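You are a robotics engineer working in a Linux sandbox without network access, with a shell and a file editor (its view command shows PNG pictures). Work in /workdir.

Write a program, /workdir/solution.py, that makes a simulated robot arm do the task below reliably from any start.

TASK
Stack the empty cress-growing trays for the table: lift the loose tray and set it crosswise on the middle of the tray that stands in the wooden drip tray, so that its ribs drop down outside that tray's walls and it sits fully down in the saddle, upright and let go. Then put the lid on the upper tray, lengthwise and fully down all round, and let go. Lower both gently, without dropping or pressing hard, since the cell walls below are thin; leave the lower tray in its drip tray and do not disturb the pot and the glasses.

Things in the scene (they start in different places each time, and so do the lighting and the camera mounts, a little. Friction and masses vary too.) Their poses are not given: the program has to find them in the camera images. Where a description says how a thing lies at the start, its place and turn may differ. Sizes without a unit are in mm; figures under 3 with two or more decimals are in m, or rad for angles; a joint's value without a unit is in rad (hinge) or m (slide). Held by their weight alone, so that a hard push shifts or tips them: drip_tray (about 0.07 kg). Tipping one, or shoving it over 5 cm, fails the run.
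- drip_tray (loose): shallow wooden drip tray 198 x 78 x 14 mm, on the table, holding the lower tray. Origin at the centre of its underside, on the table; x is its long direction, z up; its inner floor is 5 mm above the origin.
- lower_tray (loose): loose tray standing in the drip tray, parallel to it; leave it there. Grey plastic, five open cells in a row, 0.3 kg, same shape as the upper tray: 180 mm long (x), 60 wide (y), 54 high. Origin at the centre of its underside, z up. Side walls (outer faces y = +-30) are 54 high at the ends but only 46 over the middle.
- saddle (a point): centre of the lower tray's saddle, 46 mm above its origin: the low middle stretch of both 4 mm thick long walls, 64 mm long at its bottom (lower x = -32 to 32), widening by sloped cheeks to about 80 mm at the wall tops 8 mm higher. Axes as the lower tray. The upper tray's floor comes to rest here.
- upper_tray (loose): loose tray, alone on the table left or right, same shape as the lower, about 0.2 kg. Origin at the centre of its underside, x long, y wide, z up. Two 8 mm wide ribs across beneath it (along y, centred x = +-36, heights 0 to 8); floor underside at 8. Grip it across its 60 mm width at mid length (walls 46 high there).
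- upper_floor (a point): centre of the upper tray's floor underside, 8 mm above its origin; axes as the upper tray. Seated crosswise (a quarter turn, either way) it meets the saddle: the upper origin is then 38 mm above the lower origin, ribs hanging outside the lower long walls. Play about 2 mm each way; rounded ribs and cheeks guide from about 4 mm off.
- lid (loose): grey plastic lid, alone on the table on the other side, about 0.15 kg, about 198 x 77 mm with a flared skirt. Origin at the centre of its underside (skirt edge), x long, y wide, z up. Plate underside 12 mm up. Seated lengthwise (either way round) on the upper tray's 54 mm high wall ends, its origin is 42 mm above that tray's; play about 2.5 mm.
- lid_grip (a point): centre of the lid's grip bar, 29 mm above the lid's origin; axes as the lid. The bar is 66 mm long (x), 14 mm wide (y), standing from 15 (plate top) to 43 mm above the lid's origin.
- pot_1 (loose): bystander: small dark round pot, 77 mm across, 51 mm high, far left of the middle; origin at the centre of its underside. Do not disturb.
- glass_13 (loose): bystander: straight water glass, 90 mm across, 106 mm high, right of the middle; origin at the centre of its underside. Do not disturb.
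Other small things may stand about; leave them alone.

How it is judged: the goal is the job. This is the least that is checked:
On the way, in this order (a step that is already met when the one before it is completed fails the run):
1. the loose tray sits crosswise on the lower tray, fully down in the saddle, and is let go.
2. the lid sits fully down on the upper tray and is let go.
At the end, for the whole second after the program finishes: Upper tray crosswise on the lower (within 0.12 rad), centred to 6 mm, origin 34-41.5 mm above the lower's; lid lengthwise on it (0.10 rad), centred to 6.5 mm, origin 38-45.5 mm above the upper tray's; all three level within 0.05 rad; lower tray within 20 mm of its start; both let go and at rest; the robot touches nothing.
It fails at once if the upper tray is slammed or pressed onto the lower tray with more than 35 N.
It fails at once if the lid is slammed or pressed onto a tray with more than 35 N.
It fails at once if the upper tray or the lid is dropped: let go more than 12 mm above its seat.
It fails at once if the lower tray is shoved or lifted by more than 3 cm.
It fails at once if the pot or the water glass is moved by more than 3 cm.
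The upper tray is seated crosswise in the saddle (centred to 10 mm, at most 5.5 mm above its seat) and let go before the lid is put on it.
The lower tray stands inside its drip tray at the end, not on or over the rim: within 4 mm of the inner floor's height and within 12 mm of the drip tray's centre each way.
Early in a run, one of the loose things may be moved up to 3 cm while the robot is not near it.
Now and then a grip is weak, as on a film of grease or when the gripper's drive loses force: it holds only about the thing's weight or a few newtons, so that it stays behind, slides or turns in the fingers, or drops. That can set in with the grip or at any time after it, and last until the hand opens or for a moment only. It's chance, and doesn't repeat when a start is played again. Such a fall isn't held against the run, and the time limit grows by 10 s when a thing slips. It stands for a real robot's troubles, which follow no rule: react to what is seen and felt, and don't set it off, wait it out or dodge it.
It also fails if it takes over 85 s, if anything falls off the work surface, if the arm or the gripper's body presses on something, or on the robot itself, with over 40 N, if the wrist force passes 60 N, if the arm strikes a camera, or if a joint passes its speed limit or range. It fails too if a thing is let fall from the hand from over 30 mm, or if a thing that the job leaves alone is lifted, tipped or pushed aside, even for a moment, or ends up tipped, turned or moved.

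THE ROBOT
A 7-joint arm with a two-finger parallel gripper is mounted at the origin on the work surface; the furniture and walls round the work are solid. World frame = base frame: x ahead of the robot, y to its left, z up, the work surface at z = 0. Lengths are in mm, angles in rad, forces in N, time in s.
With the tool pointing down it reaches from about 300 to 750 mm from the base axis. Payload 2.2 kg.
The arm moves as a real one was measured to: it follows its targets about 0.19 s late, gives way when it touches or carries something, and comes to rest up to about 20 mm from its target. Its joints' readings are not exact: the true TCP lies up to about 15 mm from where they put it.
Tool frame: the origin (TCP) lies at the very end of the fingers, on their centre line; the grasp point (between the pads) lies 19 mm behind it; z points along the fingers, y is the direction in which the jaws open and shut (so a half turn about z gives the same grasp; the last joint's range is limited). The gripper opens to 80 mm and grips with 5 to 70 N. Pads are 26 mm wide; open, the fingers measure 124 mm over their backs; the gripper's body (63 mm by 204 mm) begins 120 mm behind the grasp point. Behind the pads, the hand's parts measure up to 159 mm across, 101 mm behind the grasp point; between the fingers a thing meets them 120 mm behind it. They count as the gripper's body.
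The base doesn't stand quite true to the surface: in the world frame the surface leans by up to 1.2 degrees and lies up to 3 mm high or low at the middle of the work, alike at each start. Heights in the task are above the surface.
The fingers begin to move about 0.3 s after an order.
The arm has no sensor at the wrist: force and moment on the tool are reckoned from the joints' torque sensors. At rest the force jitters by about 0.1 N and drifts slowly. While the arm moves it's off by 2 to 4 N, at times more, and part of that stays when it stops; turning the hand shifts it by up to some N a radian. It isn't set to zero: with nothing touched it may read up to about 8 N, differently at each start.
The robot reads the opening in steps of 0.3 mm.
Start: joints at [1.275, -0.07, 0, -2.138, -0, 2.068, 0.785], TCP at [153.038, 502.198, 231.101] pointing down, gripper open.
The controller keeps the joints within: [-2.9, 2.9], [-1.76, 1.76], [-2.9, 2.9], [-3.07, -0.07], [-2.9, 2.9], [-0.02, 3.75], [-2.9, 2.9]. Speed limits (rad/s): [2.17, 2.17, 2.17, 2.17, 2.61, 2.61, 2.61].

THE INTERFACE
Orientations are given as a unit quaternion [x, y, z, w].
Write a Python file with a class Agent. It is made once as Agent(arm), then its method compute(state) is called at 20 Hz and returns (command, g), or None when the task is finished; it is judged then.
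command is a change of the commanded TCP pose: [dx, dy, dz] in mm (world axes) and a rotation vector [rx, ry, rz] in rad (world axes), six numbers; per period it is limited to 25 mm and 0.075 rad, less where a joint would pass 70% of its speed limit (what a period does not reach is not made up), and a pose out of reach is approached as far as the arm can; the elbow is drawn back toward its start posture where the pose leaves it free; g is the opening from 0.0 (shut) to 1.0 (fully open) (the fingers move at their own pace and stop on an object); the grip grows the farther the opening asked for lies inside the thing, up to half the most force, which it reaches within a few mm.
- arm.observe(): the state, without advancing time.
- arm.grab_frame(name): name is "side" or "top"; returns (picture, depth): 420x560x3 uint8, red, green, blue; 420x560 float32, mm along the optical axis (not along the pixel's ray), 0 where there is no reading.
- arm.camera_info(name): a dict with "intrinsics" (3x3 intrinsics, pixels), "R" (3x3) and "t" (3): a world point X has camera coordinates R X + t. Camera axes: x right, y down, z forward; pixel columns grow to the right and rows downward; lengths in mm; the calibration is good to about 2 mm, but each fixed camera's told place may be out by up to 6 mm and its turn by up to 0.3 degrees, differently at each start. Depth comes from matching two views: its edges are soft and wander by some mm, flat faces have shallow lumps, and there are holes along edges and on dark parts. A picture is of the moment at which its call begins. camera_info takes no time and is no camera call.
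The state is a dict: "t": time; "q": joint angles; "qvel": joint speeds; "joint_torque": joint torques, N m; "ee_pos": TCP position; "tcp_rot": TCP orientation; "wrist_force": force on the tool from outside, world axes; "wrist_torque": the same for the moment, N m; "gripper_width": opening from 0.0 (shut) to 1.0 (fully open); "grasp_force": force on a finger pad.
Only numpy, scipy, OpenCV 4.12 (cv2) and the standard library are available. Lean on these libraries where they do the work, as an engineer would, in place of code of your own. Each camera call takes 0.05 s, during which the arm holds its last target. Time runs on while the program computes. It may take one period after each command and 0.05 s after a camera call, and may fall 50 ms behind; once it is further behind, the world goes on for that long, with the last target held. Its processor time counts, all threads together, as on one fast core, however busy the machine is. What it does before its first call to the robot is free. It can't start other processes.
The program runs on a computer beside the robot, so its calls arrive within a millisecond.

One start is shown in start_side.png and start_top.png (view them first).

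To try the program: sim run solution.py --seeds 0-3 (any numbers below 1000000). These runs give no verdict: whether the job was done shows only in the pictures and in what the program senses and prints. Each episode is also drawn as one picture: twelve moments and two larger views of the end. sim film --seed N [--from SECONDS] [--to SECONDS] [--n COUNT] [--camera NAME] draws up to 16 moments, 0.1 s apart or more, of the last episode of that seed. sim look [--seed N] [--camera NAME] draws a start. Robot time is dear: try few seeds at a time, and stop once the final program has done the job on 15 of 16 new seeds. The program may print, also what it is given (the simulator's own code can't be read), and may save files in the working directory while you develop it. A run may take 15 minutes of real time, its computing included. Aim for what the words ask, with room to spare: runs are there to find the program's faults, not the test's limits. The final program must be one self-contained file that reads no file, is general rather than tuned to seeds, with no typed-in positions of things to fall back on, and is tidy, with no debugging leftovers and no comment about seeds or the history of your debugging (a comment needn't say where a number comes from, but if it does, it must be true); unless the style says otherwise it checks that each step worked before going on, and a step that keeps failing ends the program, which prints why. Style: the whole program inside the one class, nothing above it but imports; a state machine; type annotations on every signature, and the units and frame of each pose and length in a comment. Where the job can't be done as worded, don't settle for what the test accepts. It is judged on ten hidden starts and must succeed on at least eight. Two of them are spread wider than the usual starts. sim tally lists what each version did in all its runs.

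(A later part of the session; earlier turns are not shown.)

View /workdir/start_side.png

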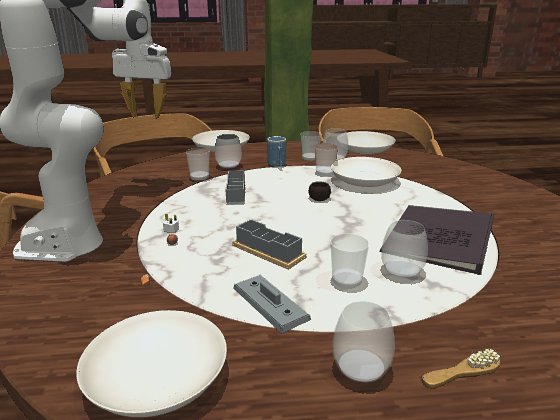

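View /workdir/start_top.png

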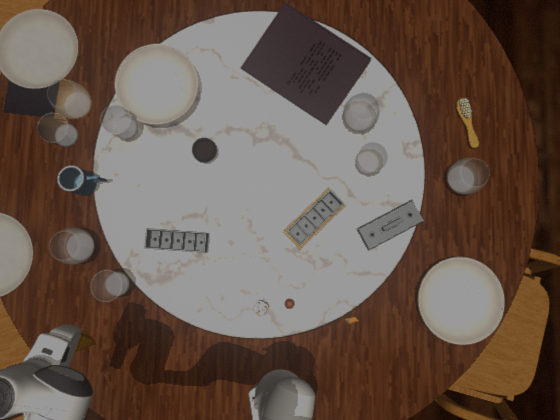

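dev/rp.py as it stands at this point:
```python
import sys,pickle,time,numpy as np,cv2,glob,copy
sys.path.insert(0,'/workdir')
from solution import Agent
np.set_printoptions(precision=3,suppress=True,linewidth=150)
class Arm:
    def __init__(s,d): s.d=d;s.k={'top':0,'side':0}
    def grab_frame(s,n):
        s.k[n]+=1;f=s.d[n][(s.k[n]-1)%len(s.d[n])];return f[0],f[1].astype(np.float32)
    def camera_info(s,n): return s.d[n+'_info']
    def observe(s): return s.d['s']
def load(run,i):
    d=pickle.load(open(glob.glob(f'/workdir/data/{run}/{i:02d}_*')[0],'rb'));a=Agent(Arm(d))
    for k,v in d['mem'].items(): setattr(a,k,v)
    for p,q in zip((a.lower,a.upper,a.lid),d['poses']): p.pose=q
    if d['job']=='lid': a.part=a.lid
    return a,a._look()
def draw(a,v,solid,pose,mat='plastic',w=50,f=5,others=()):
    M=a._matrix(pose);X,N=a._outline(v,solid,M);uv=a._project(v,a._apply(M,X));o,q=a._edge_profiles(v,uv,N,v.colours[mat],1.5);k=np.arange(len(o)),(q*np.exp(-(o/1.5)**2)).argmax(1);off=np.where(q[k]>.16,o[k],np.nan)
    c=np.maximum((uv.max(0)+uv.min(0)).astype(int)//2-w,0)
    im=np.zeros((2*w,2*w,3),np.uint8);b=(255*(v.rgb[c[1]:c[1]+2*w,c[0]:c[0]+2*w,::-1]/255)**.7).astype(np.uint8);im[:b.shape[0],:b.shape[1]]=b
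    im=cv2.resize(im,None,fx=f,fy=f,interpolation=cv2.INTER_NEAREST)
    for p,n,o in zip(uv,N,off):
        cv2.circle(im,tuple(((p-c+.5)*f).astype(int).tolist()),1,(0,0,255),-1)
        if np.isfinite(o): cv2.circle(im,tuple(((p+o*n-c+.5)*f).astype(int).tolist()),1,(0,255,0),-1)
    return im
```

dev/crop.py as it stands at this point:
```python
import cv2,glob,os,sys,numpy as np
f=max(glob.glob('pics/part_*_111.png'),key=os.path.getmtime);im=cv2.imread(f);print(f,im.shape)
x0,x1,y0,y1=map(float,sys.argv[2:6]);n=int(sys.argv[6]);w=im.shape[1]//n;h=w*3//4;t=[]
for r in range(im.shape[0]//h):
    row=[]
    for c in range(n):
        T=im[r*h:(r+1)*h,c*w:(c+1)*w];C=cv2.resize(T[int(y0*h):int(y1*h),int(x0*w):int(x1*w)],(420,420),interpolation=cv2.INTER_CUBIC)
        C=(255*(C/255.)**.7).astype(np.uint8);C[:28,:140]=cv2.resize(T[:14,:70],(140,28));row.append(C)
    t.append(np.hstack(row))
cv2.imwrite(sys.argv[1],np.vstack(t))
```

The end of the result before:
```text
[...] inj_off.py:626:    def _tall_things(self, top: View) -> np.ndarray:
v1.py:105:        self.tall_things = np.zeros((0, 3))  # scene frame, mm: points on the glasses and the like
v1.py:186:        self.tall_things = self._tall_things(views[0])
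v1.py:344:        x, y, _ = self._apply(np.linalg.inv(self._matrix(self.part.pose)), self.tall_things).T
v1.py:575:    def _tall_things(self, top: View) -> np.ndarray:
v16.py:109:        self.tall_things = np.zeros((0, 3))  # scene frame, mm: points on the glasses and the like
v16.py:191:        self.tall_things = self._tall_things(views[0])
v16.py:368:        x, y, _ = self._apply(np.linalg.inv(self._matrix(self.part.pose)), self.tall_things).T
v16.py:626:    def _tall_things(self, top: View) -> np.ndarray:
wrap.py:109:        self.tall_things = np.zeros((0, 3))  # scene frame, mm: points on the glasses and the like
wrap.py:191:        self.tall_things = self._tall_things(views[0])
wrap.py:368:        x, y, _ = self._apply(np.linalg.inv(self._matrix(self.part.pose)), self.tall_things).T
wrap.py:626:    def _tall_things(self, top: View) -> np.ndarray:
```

```bash
cd /workdir; cat > dev/d14.py <<'E'
from rp import *
from multiprocessing import Pool
def pic(a,top,sh):
    im=cv2.resize(top.rgb[:,:,::-1].astype(np.uint8),None,fx=3,fy=3)
    P=lambda X:((a._project(top,X)+.5)*3).astype(np.int32)
    for p in P(a.things): cv2.circle(im,tuple(p.tolist()),0,(0,200,0))
    for pose,(x,y,z),c in((a.upper.pose,(90,30,0),(255,0,0)),(a.lid.pose+sh,(99,39,20),(0,0,255))):
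        cv2.polylines(im,[P(a._apply(a._matrix(pose),np.array([[x,y,z],[-x,y,z],[-x,-y,z],[x,-y,z]],float)))],True,c,1)
    c=P(a.lid.pose[:3]);return im[c[1]-230:c[1]+230,c[0]-230:c[0]+230]
def one(f):
    if f=='r':
        a,v=load('r3807',5);top=v[0];a.upper.pose=a._seat_pose(a.upper)
    else:
        d=pickle.load(open(f,'rb'));a=Agent(Arm(d));a._sense(d['s'])
        top,side=a._look();a.table=a._fit_table(top);a._identify(top);a.upper.pose=a._seat_pose(a.upper)
    a.things=a._things(top);a.part=a.lid;t=time.process_time();sh=a._way_out();t=time.process_time()-t
    return np.linalg.norm(sh),'%s dist %.0f shift %s crowd %.0f %.2fs'%(f,np.linalg.norm((a.lid.pose-a.lower.pose)[:2]),sh[:2].round(),a._crowding(),t),pic(a,top,sh)
R=sorted(Pool(4).map(one,sorted(glob.glob('data/s/*.pkl'))+['r']),key=lambda r:-r[0])
for r in R: print(r[1])
cv2.imwrite('pics/a.png',np.vstack([np.hstack([r[2] for r in R[i:i+3]]) for i in(0,3)]))
E
python3 dev/d14.py
```

View /workdir/pics/a.png

```text
data/s/3807.pkl dist 158 shift [ 8. 12.] crowd 0 0.06s
r dist 158 shift [ 8. 12.] crowd 0 0.06s
data/s/1400.pkl dist 277 shift [0. 0.] crowd 0 0.03s
data/s/1651.pkl dist 331 shift [0. 0.] crowd 0 0.04s
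data/s/1895.pkl dist 282 shift [0. 0.] crowd 0 0.02s
data/s/2036.pkl dist 334 shift [0. 0.] crowd 0 0.02s
data/s/2220.pkl dist 305 shift [0. 0.] crowd 0 0.04s
data/s/2931.pkl dist 345 shift [0. 0.] crowd 0 0.01s
data/s/3004.pkl dist 449 shift [0. 0.] crowd 0 0.02s
data/s/3245.pkl dist 253 shift [0. 0.] crowd 0 0.02s
data/s/3347.pkl dist 232 shift [0. 0.] crowd 0 0.02s
data/s/3359.pkl dist 230 shift [0. 0.] crowd 0 0.04s
data/s/350.pkl dist 401 shift [0. 0.] crowd 0 0.03s
data/s/3921.pkl dist 279 shift [0. 0.] crowd 0 0.02s
data/s/3985.pkl dist 190 shift [0. 0.] crowd 0 0.03s
data/s/4156.pkl dist 299 shift [0. 0.] crowd 0 0.02s
data/s/4393.pkl dist 338 shift [0. 0.] crowd 0 0.01s
data/s/4494.pkl dist 375 shift [0. 0.] crowd 0 0.03s
data/s/4650.pkl dist 215 shift [0. 0.] crowd 0 0.03s
data/s/5352.pkl dist 213 shift [0. 0.] crowd 0 0.02s
data/s/5441.pkl dist 332 shift [0. 0.] crowd 0 0.02s
data/s/560.pkl dist 358 shift [0. 0.] crowd 0 0.02s
data/s/590.pkl dist 257 shift [0. 0.] crowd 0 0.04s
data/s/6203.pkl dist 234 shift [0. 0.] crowd 0 0.03s
data/s/6436.pkl dist 283 shift [0. 0.] crowd 0 0.06s
data/s/649.pkl dist 197 shift [0. 0.] crowd 0 0.04s
data/s/6671.pkl dist 314 shift [0. 0.] crowd 0 0.02s
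data/s/7523.pkl dist 409 shift [0. 0.] crowd 0 0.02s
data/s/7861.pkl dist 293 shift [0. 0.] crowd 0 0.02s
data/s/7970.pkl dist 219 shift [0. 0.] crowd 0 0.02s
data/s/8148.pkl dist 336 shift [0. 0.] crowd 0 0.02s
data/s/8295.pkl dist 339 shift [0. 0.] crowd 0 0.02s
data/s/8608.pkl dist 278 shift [0. 0.] crowd 0 0.08s
data/s/9407.pkl dist 325 shift [0. 0.] crowd 0 0.04s
```

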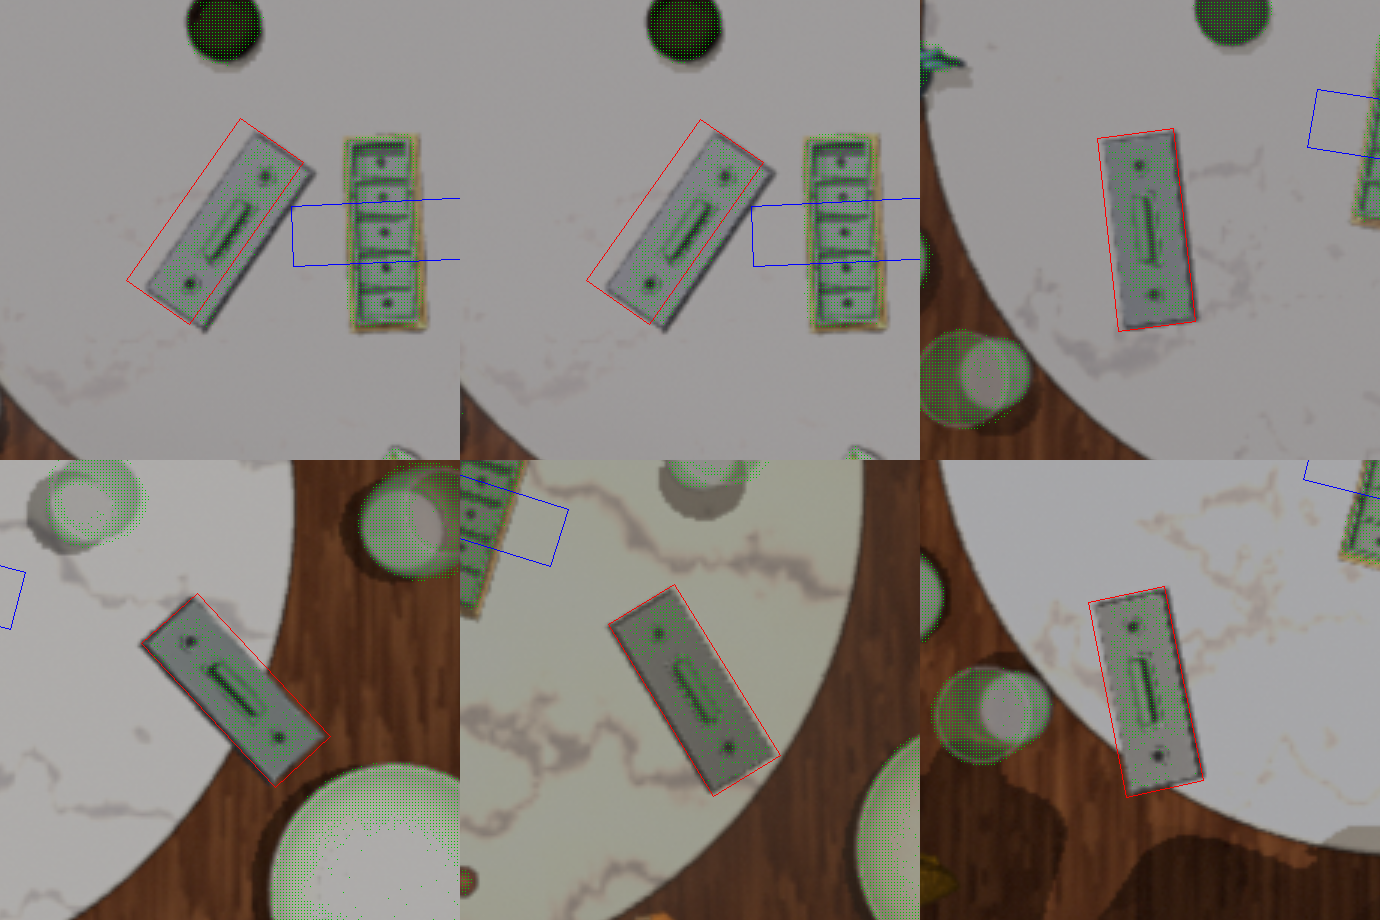

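```bash
cd /workdir; sim run solution.py --seeds 111,24 | sed 's/(forces smoothed.*limit)//'; sim tally | tail -1;  sim film --seed 111 --from 30 --to 36 --n 12 --camera top; python3 dev/crop.py pics/b.png .3 .65 .3 .77 4
```

View /workdir/pics/b.png

```text
seed 111: ran (46.36 s, 1.76 s of it while the program computed)
  peaks : {'wrist_N': 7.17, 'joint_speed': 0.48}
  printed:
     20.0 s  the upper tray rests +1.2 mm from its seat's height
     24.1 s  the upper tray is off its seat by 2.7 mm sideways, -0.2 mm up, 0.019 rad of tilt and 0.002 rad of turn
     31.7 s  drawing the lid 50 mm clear of the upper tray's end
     40.8 s  the lid rests -0.7 mm from its seat's height
     44.7 s  the lid is off its seat by 2.1 mm sideways, -1.4 mm up, 0.006 rad of tilt and 0.001 rad of turn
     44.7 s  finished: tray and lid are seated
seed 24: ran (48.77 s, 1.77 s of it while the program computed)
  peaks : {'wrist_N': 6.0, 'joint_speed': 0.45}
  printed:
     20.8 s  the upper tray rests -0.1 mm from its seat's height
     24.8 s  the upper tray is off its seat by 1.1 mm sideways, +0.5 mm up, 0.005 rad of tilt and 0.009 rad of turn
     33.5 s  drawing the lid 15 mm clear of the upper tray's end
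     43.3 s  the lid rests +1.1 mm from its seat's height
     47.2 s  the lid is off its seat by 2.8 mm sideways, +0.5 mm up, 0.007 rad of tilt and 0.000 rad of turn
     47.2 s  finished: tray and lid are seated
seed 24 drawn, picture: /workdir/pics/film_86_24.png
seed 111 drawn, picture: /workdir/pics/film_86_111.png
2 run
version 17, solution.py as it stands: 2 runs, on seeds 24,111; peak wrist force 7 N, highest fall 0 mm, largest shift of a thing to be left alone 0 mm
picture: /workdir/pics/part_4_111.png
pics/part_4_111.png (675, 1200, 3)
```

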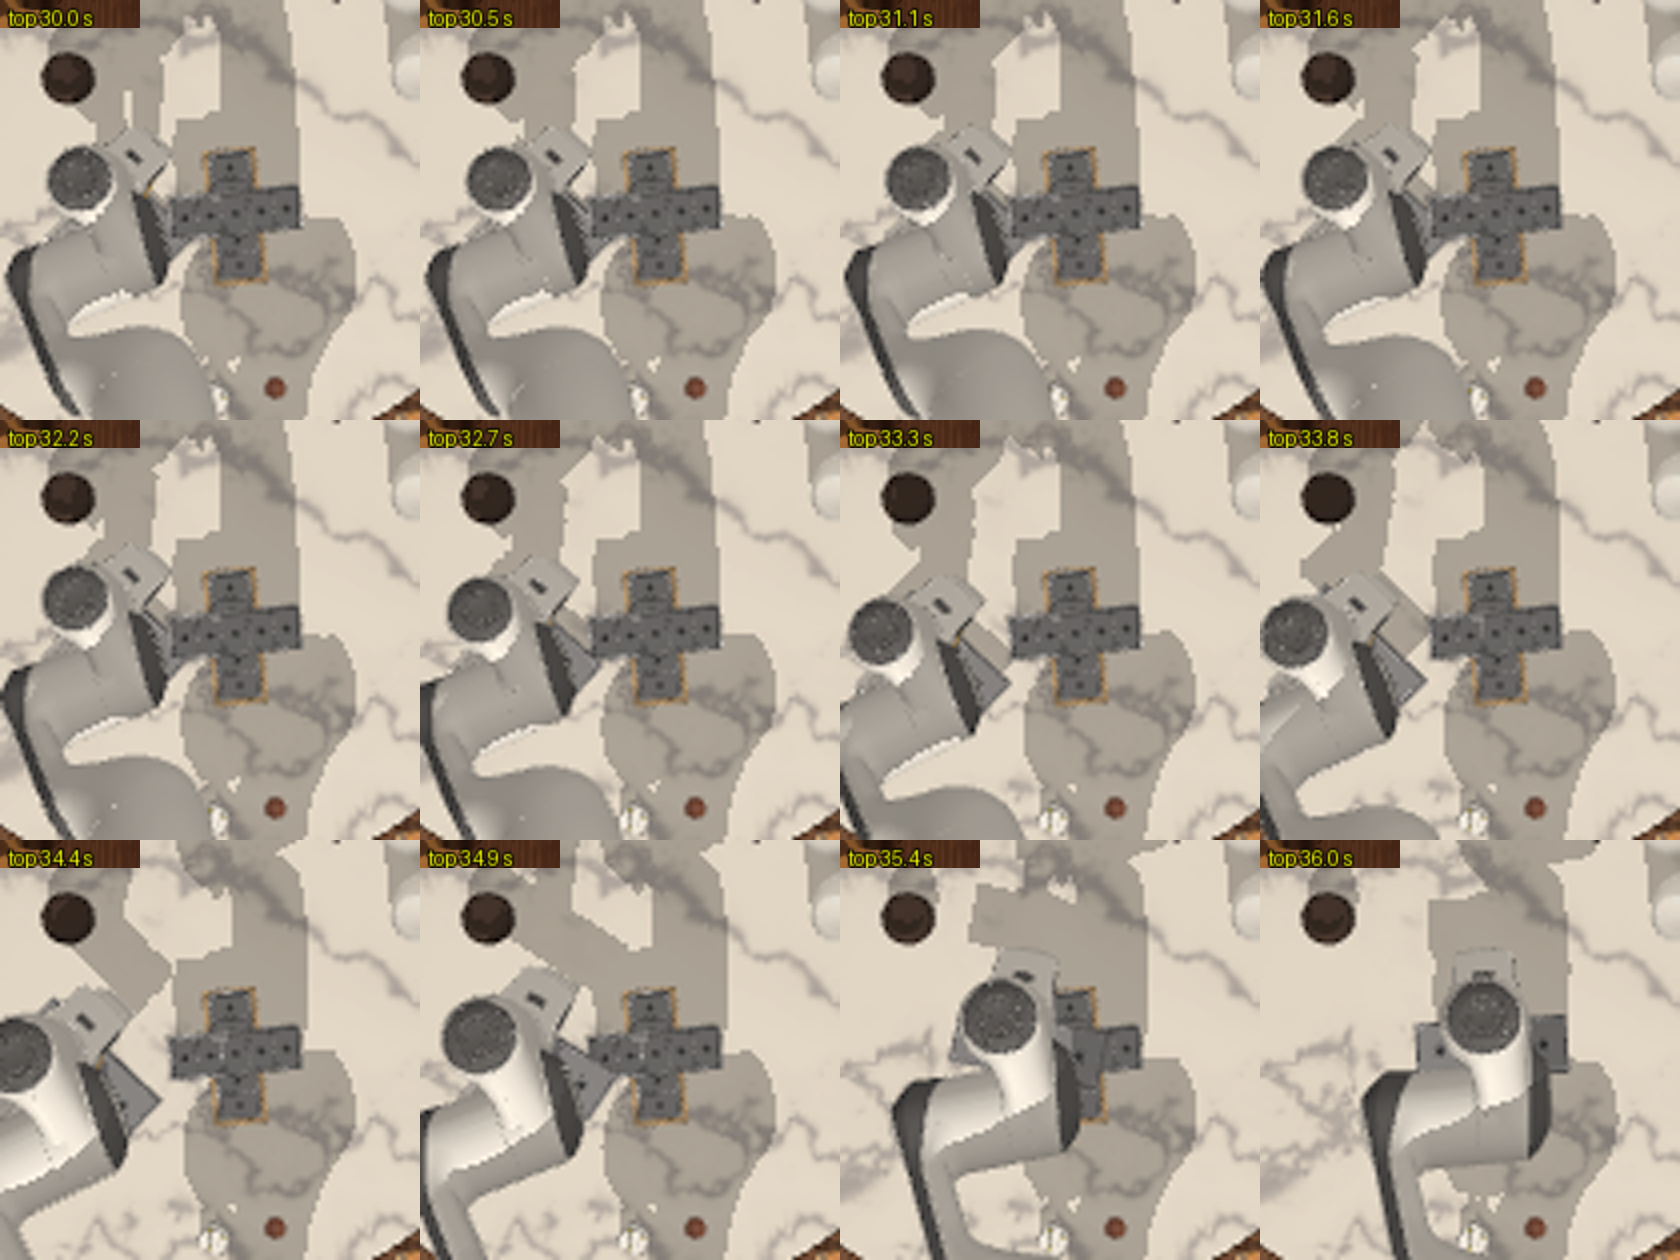

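```bash
cd /workdir; python3 - <<'E'
import ast,re
s=open('solution.py').read();t=ast.parse(s)
print([type(n).__name__ for n in t.body], max(map(len,s.splitlines())))
for f in ast.walk(t):
    if isinstance(f,ast.FunctionDef):
        if f.returns is None or any(a.annotation is None and a.arg!='self' for a in f.args.args): print('unannotated',f.name)
        if len(re.findall(r'\b'+f.name+r'\b',s))<2: print('unused',f.name)
print(re.findall(r'(?i)seed|debug|open\(',s))
E
sim run solution.py --seeds 200-207 | sed 's/(forces smoothed.*limit)//' | grep -v -e drawn -e printed
```

```text
['ImportFrom', 'ImportFrom', 'ImportFrom', 'ImportFrom', 'Import', 'Import', 'ImportFrom', 'ImportFrom', 'ImportFrom', 'ImportFrom', 'ClassDef'] 120
unused __init__
unused compute
[]
seed 200: ran (48.43 s, 2.27 s of it while the program computed)
  peaks : {'wrist_N': 7.52, 'joint_speed': 0.47}
     21.5 s  the upper tray rests +1.8 mm from its seat's height
     25.8 s  the upper tray is off its seat by 3.9 mm sideways, +0.8 mm up, 0.010 rad of tilt and 0.002 rad of turn
     42.6 s  the lid rests +0.1 mm from its seat's height
     46.7 s  the lid is off its seat by 2.8 mm sideways, +0.3 mm up, 0.001 rad of tilt and 0.006 rad of turn
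     46.7 s  finished: tray and lid are seated
seed 201: ran (53.41 s, 2.36 s of it while the program computed)
  peaks : {'wrist_N': 6.78, 'joint_speed': 0.46}
     22.2 s  the upper tray rests +1.2 mm from its seat's height
     27.0 s  the upper tray is off its seat by 1.7 mm sideways, +0.6 mm up, 0.008 rad of tilt and 0.008 rad of turn
     47.2 s  the lid rests +0.4 mm from its seat's height
     51.8 s  the lid is off its seat by 0.6 mm sideways, +0.8 mm up, 0.002 rad of tilt and 0.015 rad of turn
     51.8 s  finished: tray and lid are seated
seed 202: ran (49.55 s, 2.45 s of it while the program computed)
  peaks : {'wrist_N': 7.33, 'joint_speed': 0.45}
     21.2 s  the upper tray rests +0.9 mm from its seat's height
     26.7 s  the upper tray is off its seat by 1.8 mm sideways, +0.1 mm up, 0.004 rad of tilt and 0.001 rad of turn
     42.6 s  the lid rests +0.1 mm from its seat's height
     48.0 s  the lid is off its seat by 1.2 mm sideways, -0.9 mm up, 0.009 rad of tilt and 0.001 rad of turn
     48.0 s  finished: tray and lid are seated
seed 203: ran (47.77 s, 2.22 s of it while the program computed)
  peaks : {'wrist_N': 7.92, 'joint_speed': 0.45}
     22.0 s  the upper tray rests +1.4 mm from its seat's height
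     26.3 s  the upper tray is off its seat by 2.0 mm sideways, -1.3 mm up, 0.015 rad of tilt and 0.000 rad of turn
     42.1 s  the lid rests -1.0 mm from its seat's height
     46.2 s  the lid is off its seat by 2.2 mm sideways, -1.2 mm up, 0.005 rad of tilt and 0.002 rad of turn
     46.2 s  finished: tray and lid are seated
seed 204: ran (50.83 s, 1.93 s of it while the program computed)
  peaks : {'wrist_N': 7.2, 'joint_speed': 0.45}
     23.0 s  the upper tray rests +0.2 mm from its seat's height
     27.5 s  the upper tray is off its seat by 2.5 mm sideways, -0.6 mm up, 0.013 rad of tilt and 0.003 rad of turn
     44.8 s  the lid rests +0.7 mm from its seat's height
     49.1 s  the lid is off its seat by 2.6 mm sideways, -0.4 mm up, 0.006 rad of tilt and 0.003 rad of turn
     49.1 s  finished: tray and lid are seated
seed 205: ran (50.26 s, 2.11 s of it while the program computed)
  peaks : {'wrist_N': 6.99, 'joint_speed': 0.45}
     22.6 s  the upper tray rests -1.6 mm from its seat's height
     27.4 s  the upper tray is off its seat by 2.0 mm sideways, -1.0 mm up, 0.016 rad of tilt and 0.001 rad of turn
     43.8 s  the lid rests -0.3 mm from its seat's height
     48.5 s  the lid is off its seat by 2.3 mm sideways, -1.5 mm up, 0.006 rad of tilt and 0.002 rad of turn
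     48.5 s  finished: tray and lid are seated
seed 206: ran (49.67 s, 2.02 s of it while the program computed)
  peaks : {'wrist_N': 6.72, 'joint_speed': 0.47}
     23.3 s  the upper tray rests -0.6 mm from its seat's height
     27.5 s  the upper tray is off its seat by 2.9 mm sideways, +0.9 mm up, 0.015 rad of tilt and 0.004 rad of turn
     44.0 s  the lid rests +0.2 mm from its seat's height
     48.1 s  the lid is off its seat by 2.2 mm sideways, +0.6 mm up, 0.003 rad of tilt and 0.011 rad of turn
     48.1 s  finished: tray and lid are seated
seed 207: ran (50.16 s, 1.56 s of it while the program computed)
  peaks : {'wrist_N': 6.98, 'joint_speed': 0.44}
     22.2 s  the upper tray rests -0.5 mm from its seat's height
     26.8 s  the upper tray is off its seat by 1.8 mm sideways, -0.6 mm up, 0.008 rad of tilt and 0.007 rad of turn
     42.9 s  the lid rests -0.2 mm from its seat's height
     48.5 s  the lid is off its seat by 2.9 mm sideways, -1.2 mm up, 0.010 rad of tilt and 0.004 rad of turn
     48.5 s  finished: tray and lid are seated
8 run
```

```bash
cd /workdir; sim run solution.py --seeds 208-215 | sed 's/(forces smoothed.*limit)//' | grep -v -e drawn -e printed; sim tally | tail -2; python3 - <<'E'
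import cv2,glob,numpy as np
t=[]
for s in range(200,216):
    im=cv2.imread(glob.glob(f'pics/film_*_{s}.png')[0])
    c=cv2.resize(im[830:970,810:1020],None,fx=2.3,fy=2.3,interpolation=cv2.INTER_CUBIC);cv2.putText(c,str(s),(5,25),0,.8,(0,0,255),2);t.append(c)
cv2.imwrite('pics/ends.png',np.vstack([np.hstack(t[i:i+4]) for i in range(0,16,4)]))
E
```

View /workdir/pics/ends.png

```text
seed 208: ran (48.09 s, 1.84 s of it while the program computed)
  peaks : {'wrist_N': 6.05, 'joint_speed': 0.46}
     20.9 s  the upper tray rests +1.1 mm from its seat's height
     25.5 s  the upper tray is off its seat by 2.6 mm sideways, +1.2 mm up, 0.017 rad of tilt and 0.007 rad of turn
     42.1 s  the lid rests +0.7 mm from its seat's height
     46.5 s  the lid is off its seat by 2.0 mm sideways, +0.8 mm up, 0.005 rad of tilt and 0.004 rad of turn
     46.5 s  finished: tray and lid are seated
seed 209: ran (48.1 s, 1.5 s of it while the program computed)
  peaks : {'wrist_N': 6.78, 'joint_speed': 0.45}
     21.2 s  the upper tray rests +0.5 mm from its seat's height
     25.6 s  the upper tray is off its seat by 2.3 mm sideways, +0.6 mm up, 0.012 rad of tilt and 0.001 rad of turn
     41.3 s  the lid rests +0.2 mm from its seat's height
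     46.5 s  the lid is off its seat by 3.4 mm sideways, +0.4 mm up, 0.005 rad of tilt and 0.004 rad of turn
     46.5 s  finished: tray and lid are seated
seed 210: ran (49.03 s, 2.17 s of it while the program computed)
  peaks : {'wrist_N': 6.93, 'joint_speed': 0.48}
     21.9 s  the upper tray rests +0.6 mm from its seat's height
     26.0 s  the upper tray is off its seat by 2.5 mm sideways, +0.9 mm up, 0.009 rad of tilt and 0.002 rad of turn
     43.5 s  the lid rests -1.8 mm from its seat's height
     47.4 s  the lid is off its seat by 2.6 mm sideways, +2.0 mm up, 0.004 rad of tilt and 0.007 rad of turn
     47.4 s  finished: tray and lid are seated
seed 211: ran (46.69 s, 2.54 s of it while the program computed)
  peaks : {'wrist_N': 7.16, 'joint_speed': 0.46}
     20.8 s  the upper tray rests +0.1 mm from its seat's height
     25.2 s  the upper tray is off its seat by 0.8 mm sideways, -0.6 mm up, 0.008 rad of tilt and 0.001 rad of turn
     32.6 s  drawing the lid 45 mm clear of the upper tray's end
     40.8 s  the lid rests +0.2 mm from its seat's height
     45.0 s  the lid is off its seat by 2.7 mm sideways, -1.1 mm up, 0.006 rad of tilt and 0.001 rad of turn
     45.0 s  finished: tray and lid are seated
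seed 212: ran (50.89 s, 1.99 s of it while the program computed)
  peaks : {'wrist_N': 7.13, 'joint_speed': 0.45}
     24.4 s  the upper tray rests +0.7 mm from its seat's height
     28.8 s  the upper tray is off its seat by 1.4 mm sideways, +0.3 mm up, 0.005 rad of tilt and 0.007 rad of turn
     45.1 s  the lid rests -0.9 mm from its seat's height
     49.3 s  the lid is off its seat by 1.7 mm sideways, +0.1 mm up, 0.006 rad of tilt and 0.002 rad of turn
     49.3 s  finished: tray and lid are seated
seed 213: ran (48.37 s, 1.97 s of it while the program computed)
  peaks : {'wrist_N': 7.3, 'joint_speed': 0.45}
     21.9 s  the upper tray rests +0.0 mm from its seat's height
     26.2 s  the upper tray is off its seat by 1.1 mm sideways, -0.1 mm up, 0.004 rad of tilt and 0.001 rad of turn
     42.7 s  the lid rests -0.1 mm from its seat's height
     46.8 s  the lid is off its seat by 3.5 mm sideways, -1.9 mm up, 0.006 rad of tilt and 0.005 rad of turn
     46.8 s  finished: tray and lid are seated
seed 214: ran (49.43 s, 2.27 s of it while the program computed)
  peaks : {'wrist_N': 7.95, 'joint_speed': 0.48}
     23.6 s  the upper tray rests -1.4 mm from its seat's height
     27.5 s  the upper tray is off its seat by 1.1 mm sideways, -0.3 mm up, 0.003 rad of tilt and 0.003 rad of turn
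     44.1 s  the lid rests +0.3 mm from its seat's height
     47.8 s  the lid is off its seat by 0.9 mm sideways, -0.2 mm up, 0.004 rad of tilt and 0.004 rad of turn
     47.8 s  finished: tray and lid are seated
seed 215: ran (56.6 s, 1.9 s of it while the program computed)
  peaks : {'wrist_N': 7.36, 'joint_speed': 0.5}
     27.3 s  the upper tray rests -3.1 mm from its seat's height
     32.3 s  the upper tray is off its seat by 1.3 mm sideways, +0.2 mm up, 0.011 rad of tilt and 0.012 rad of turn
     50.2 s  the lid rests +0.7 mm from its seat's height
     55.0 s  the lid is off its seat by 1.7 mm sideways, -0.1 mm up, 0.009 rad of tilt and 0.007 rad of turn
     55.0 s  finished: tray and lid are seated
8 run
version 16, solution.py: 16 runs, on seeds 100-115; peak wrist force 10 N, highest fall 3 mm, largest shift of a thing to be left alone 9 mm
version 17, solution.py as it stands: 18 runs, on seeds 24,111,200-215; peak wrist force 8 N, highest fall 0 mm, largest shift of a thing to be left alone 1 mm
```

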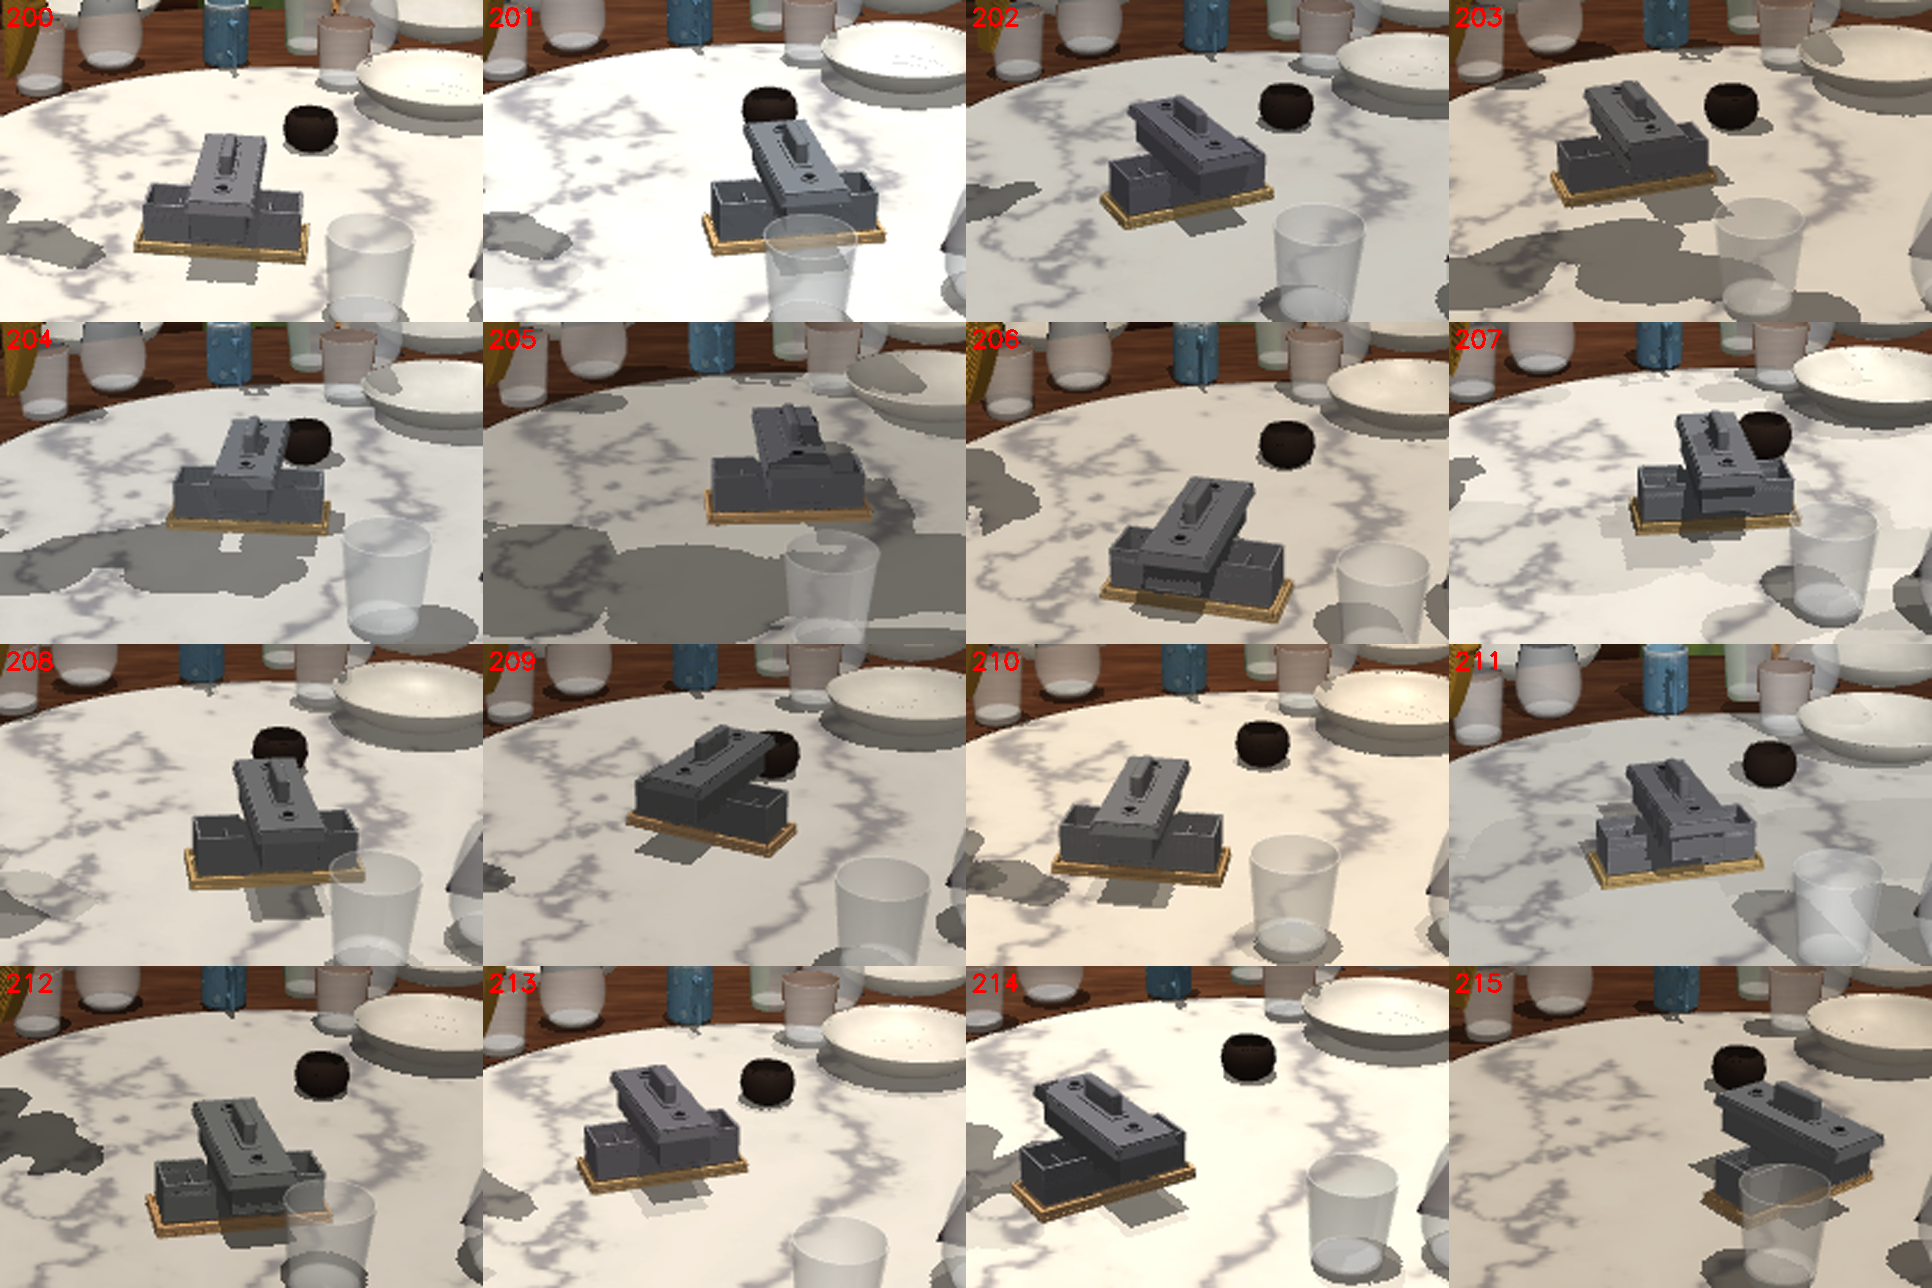

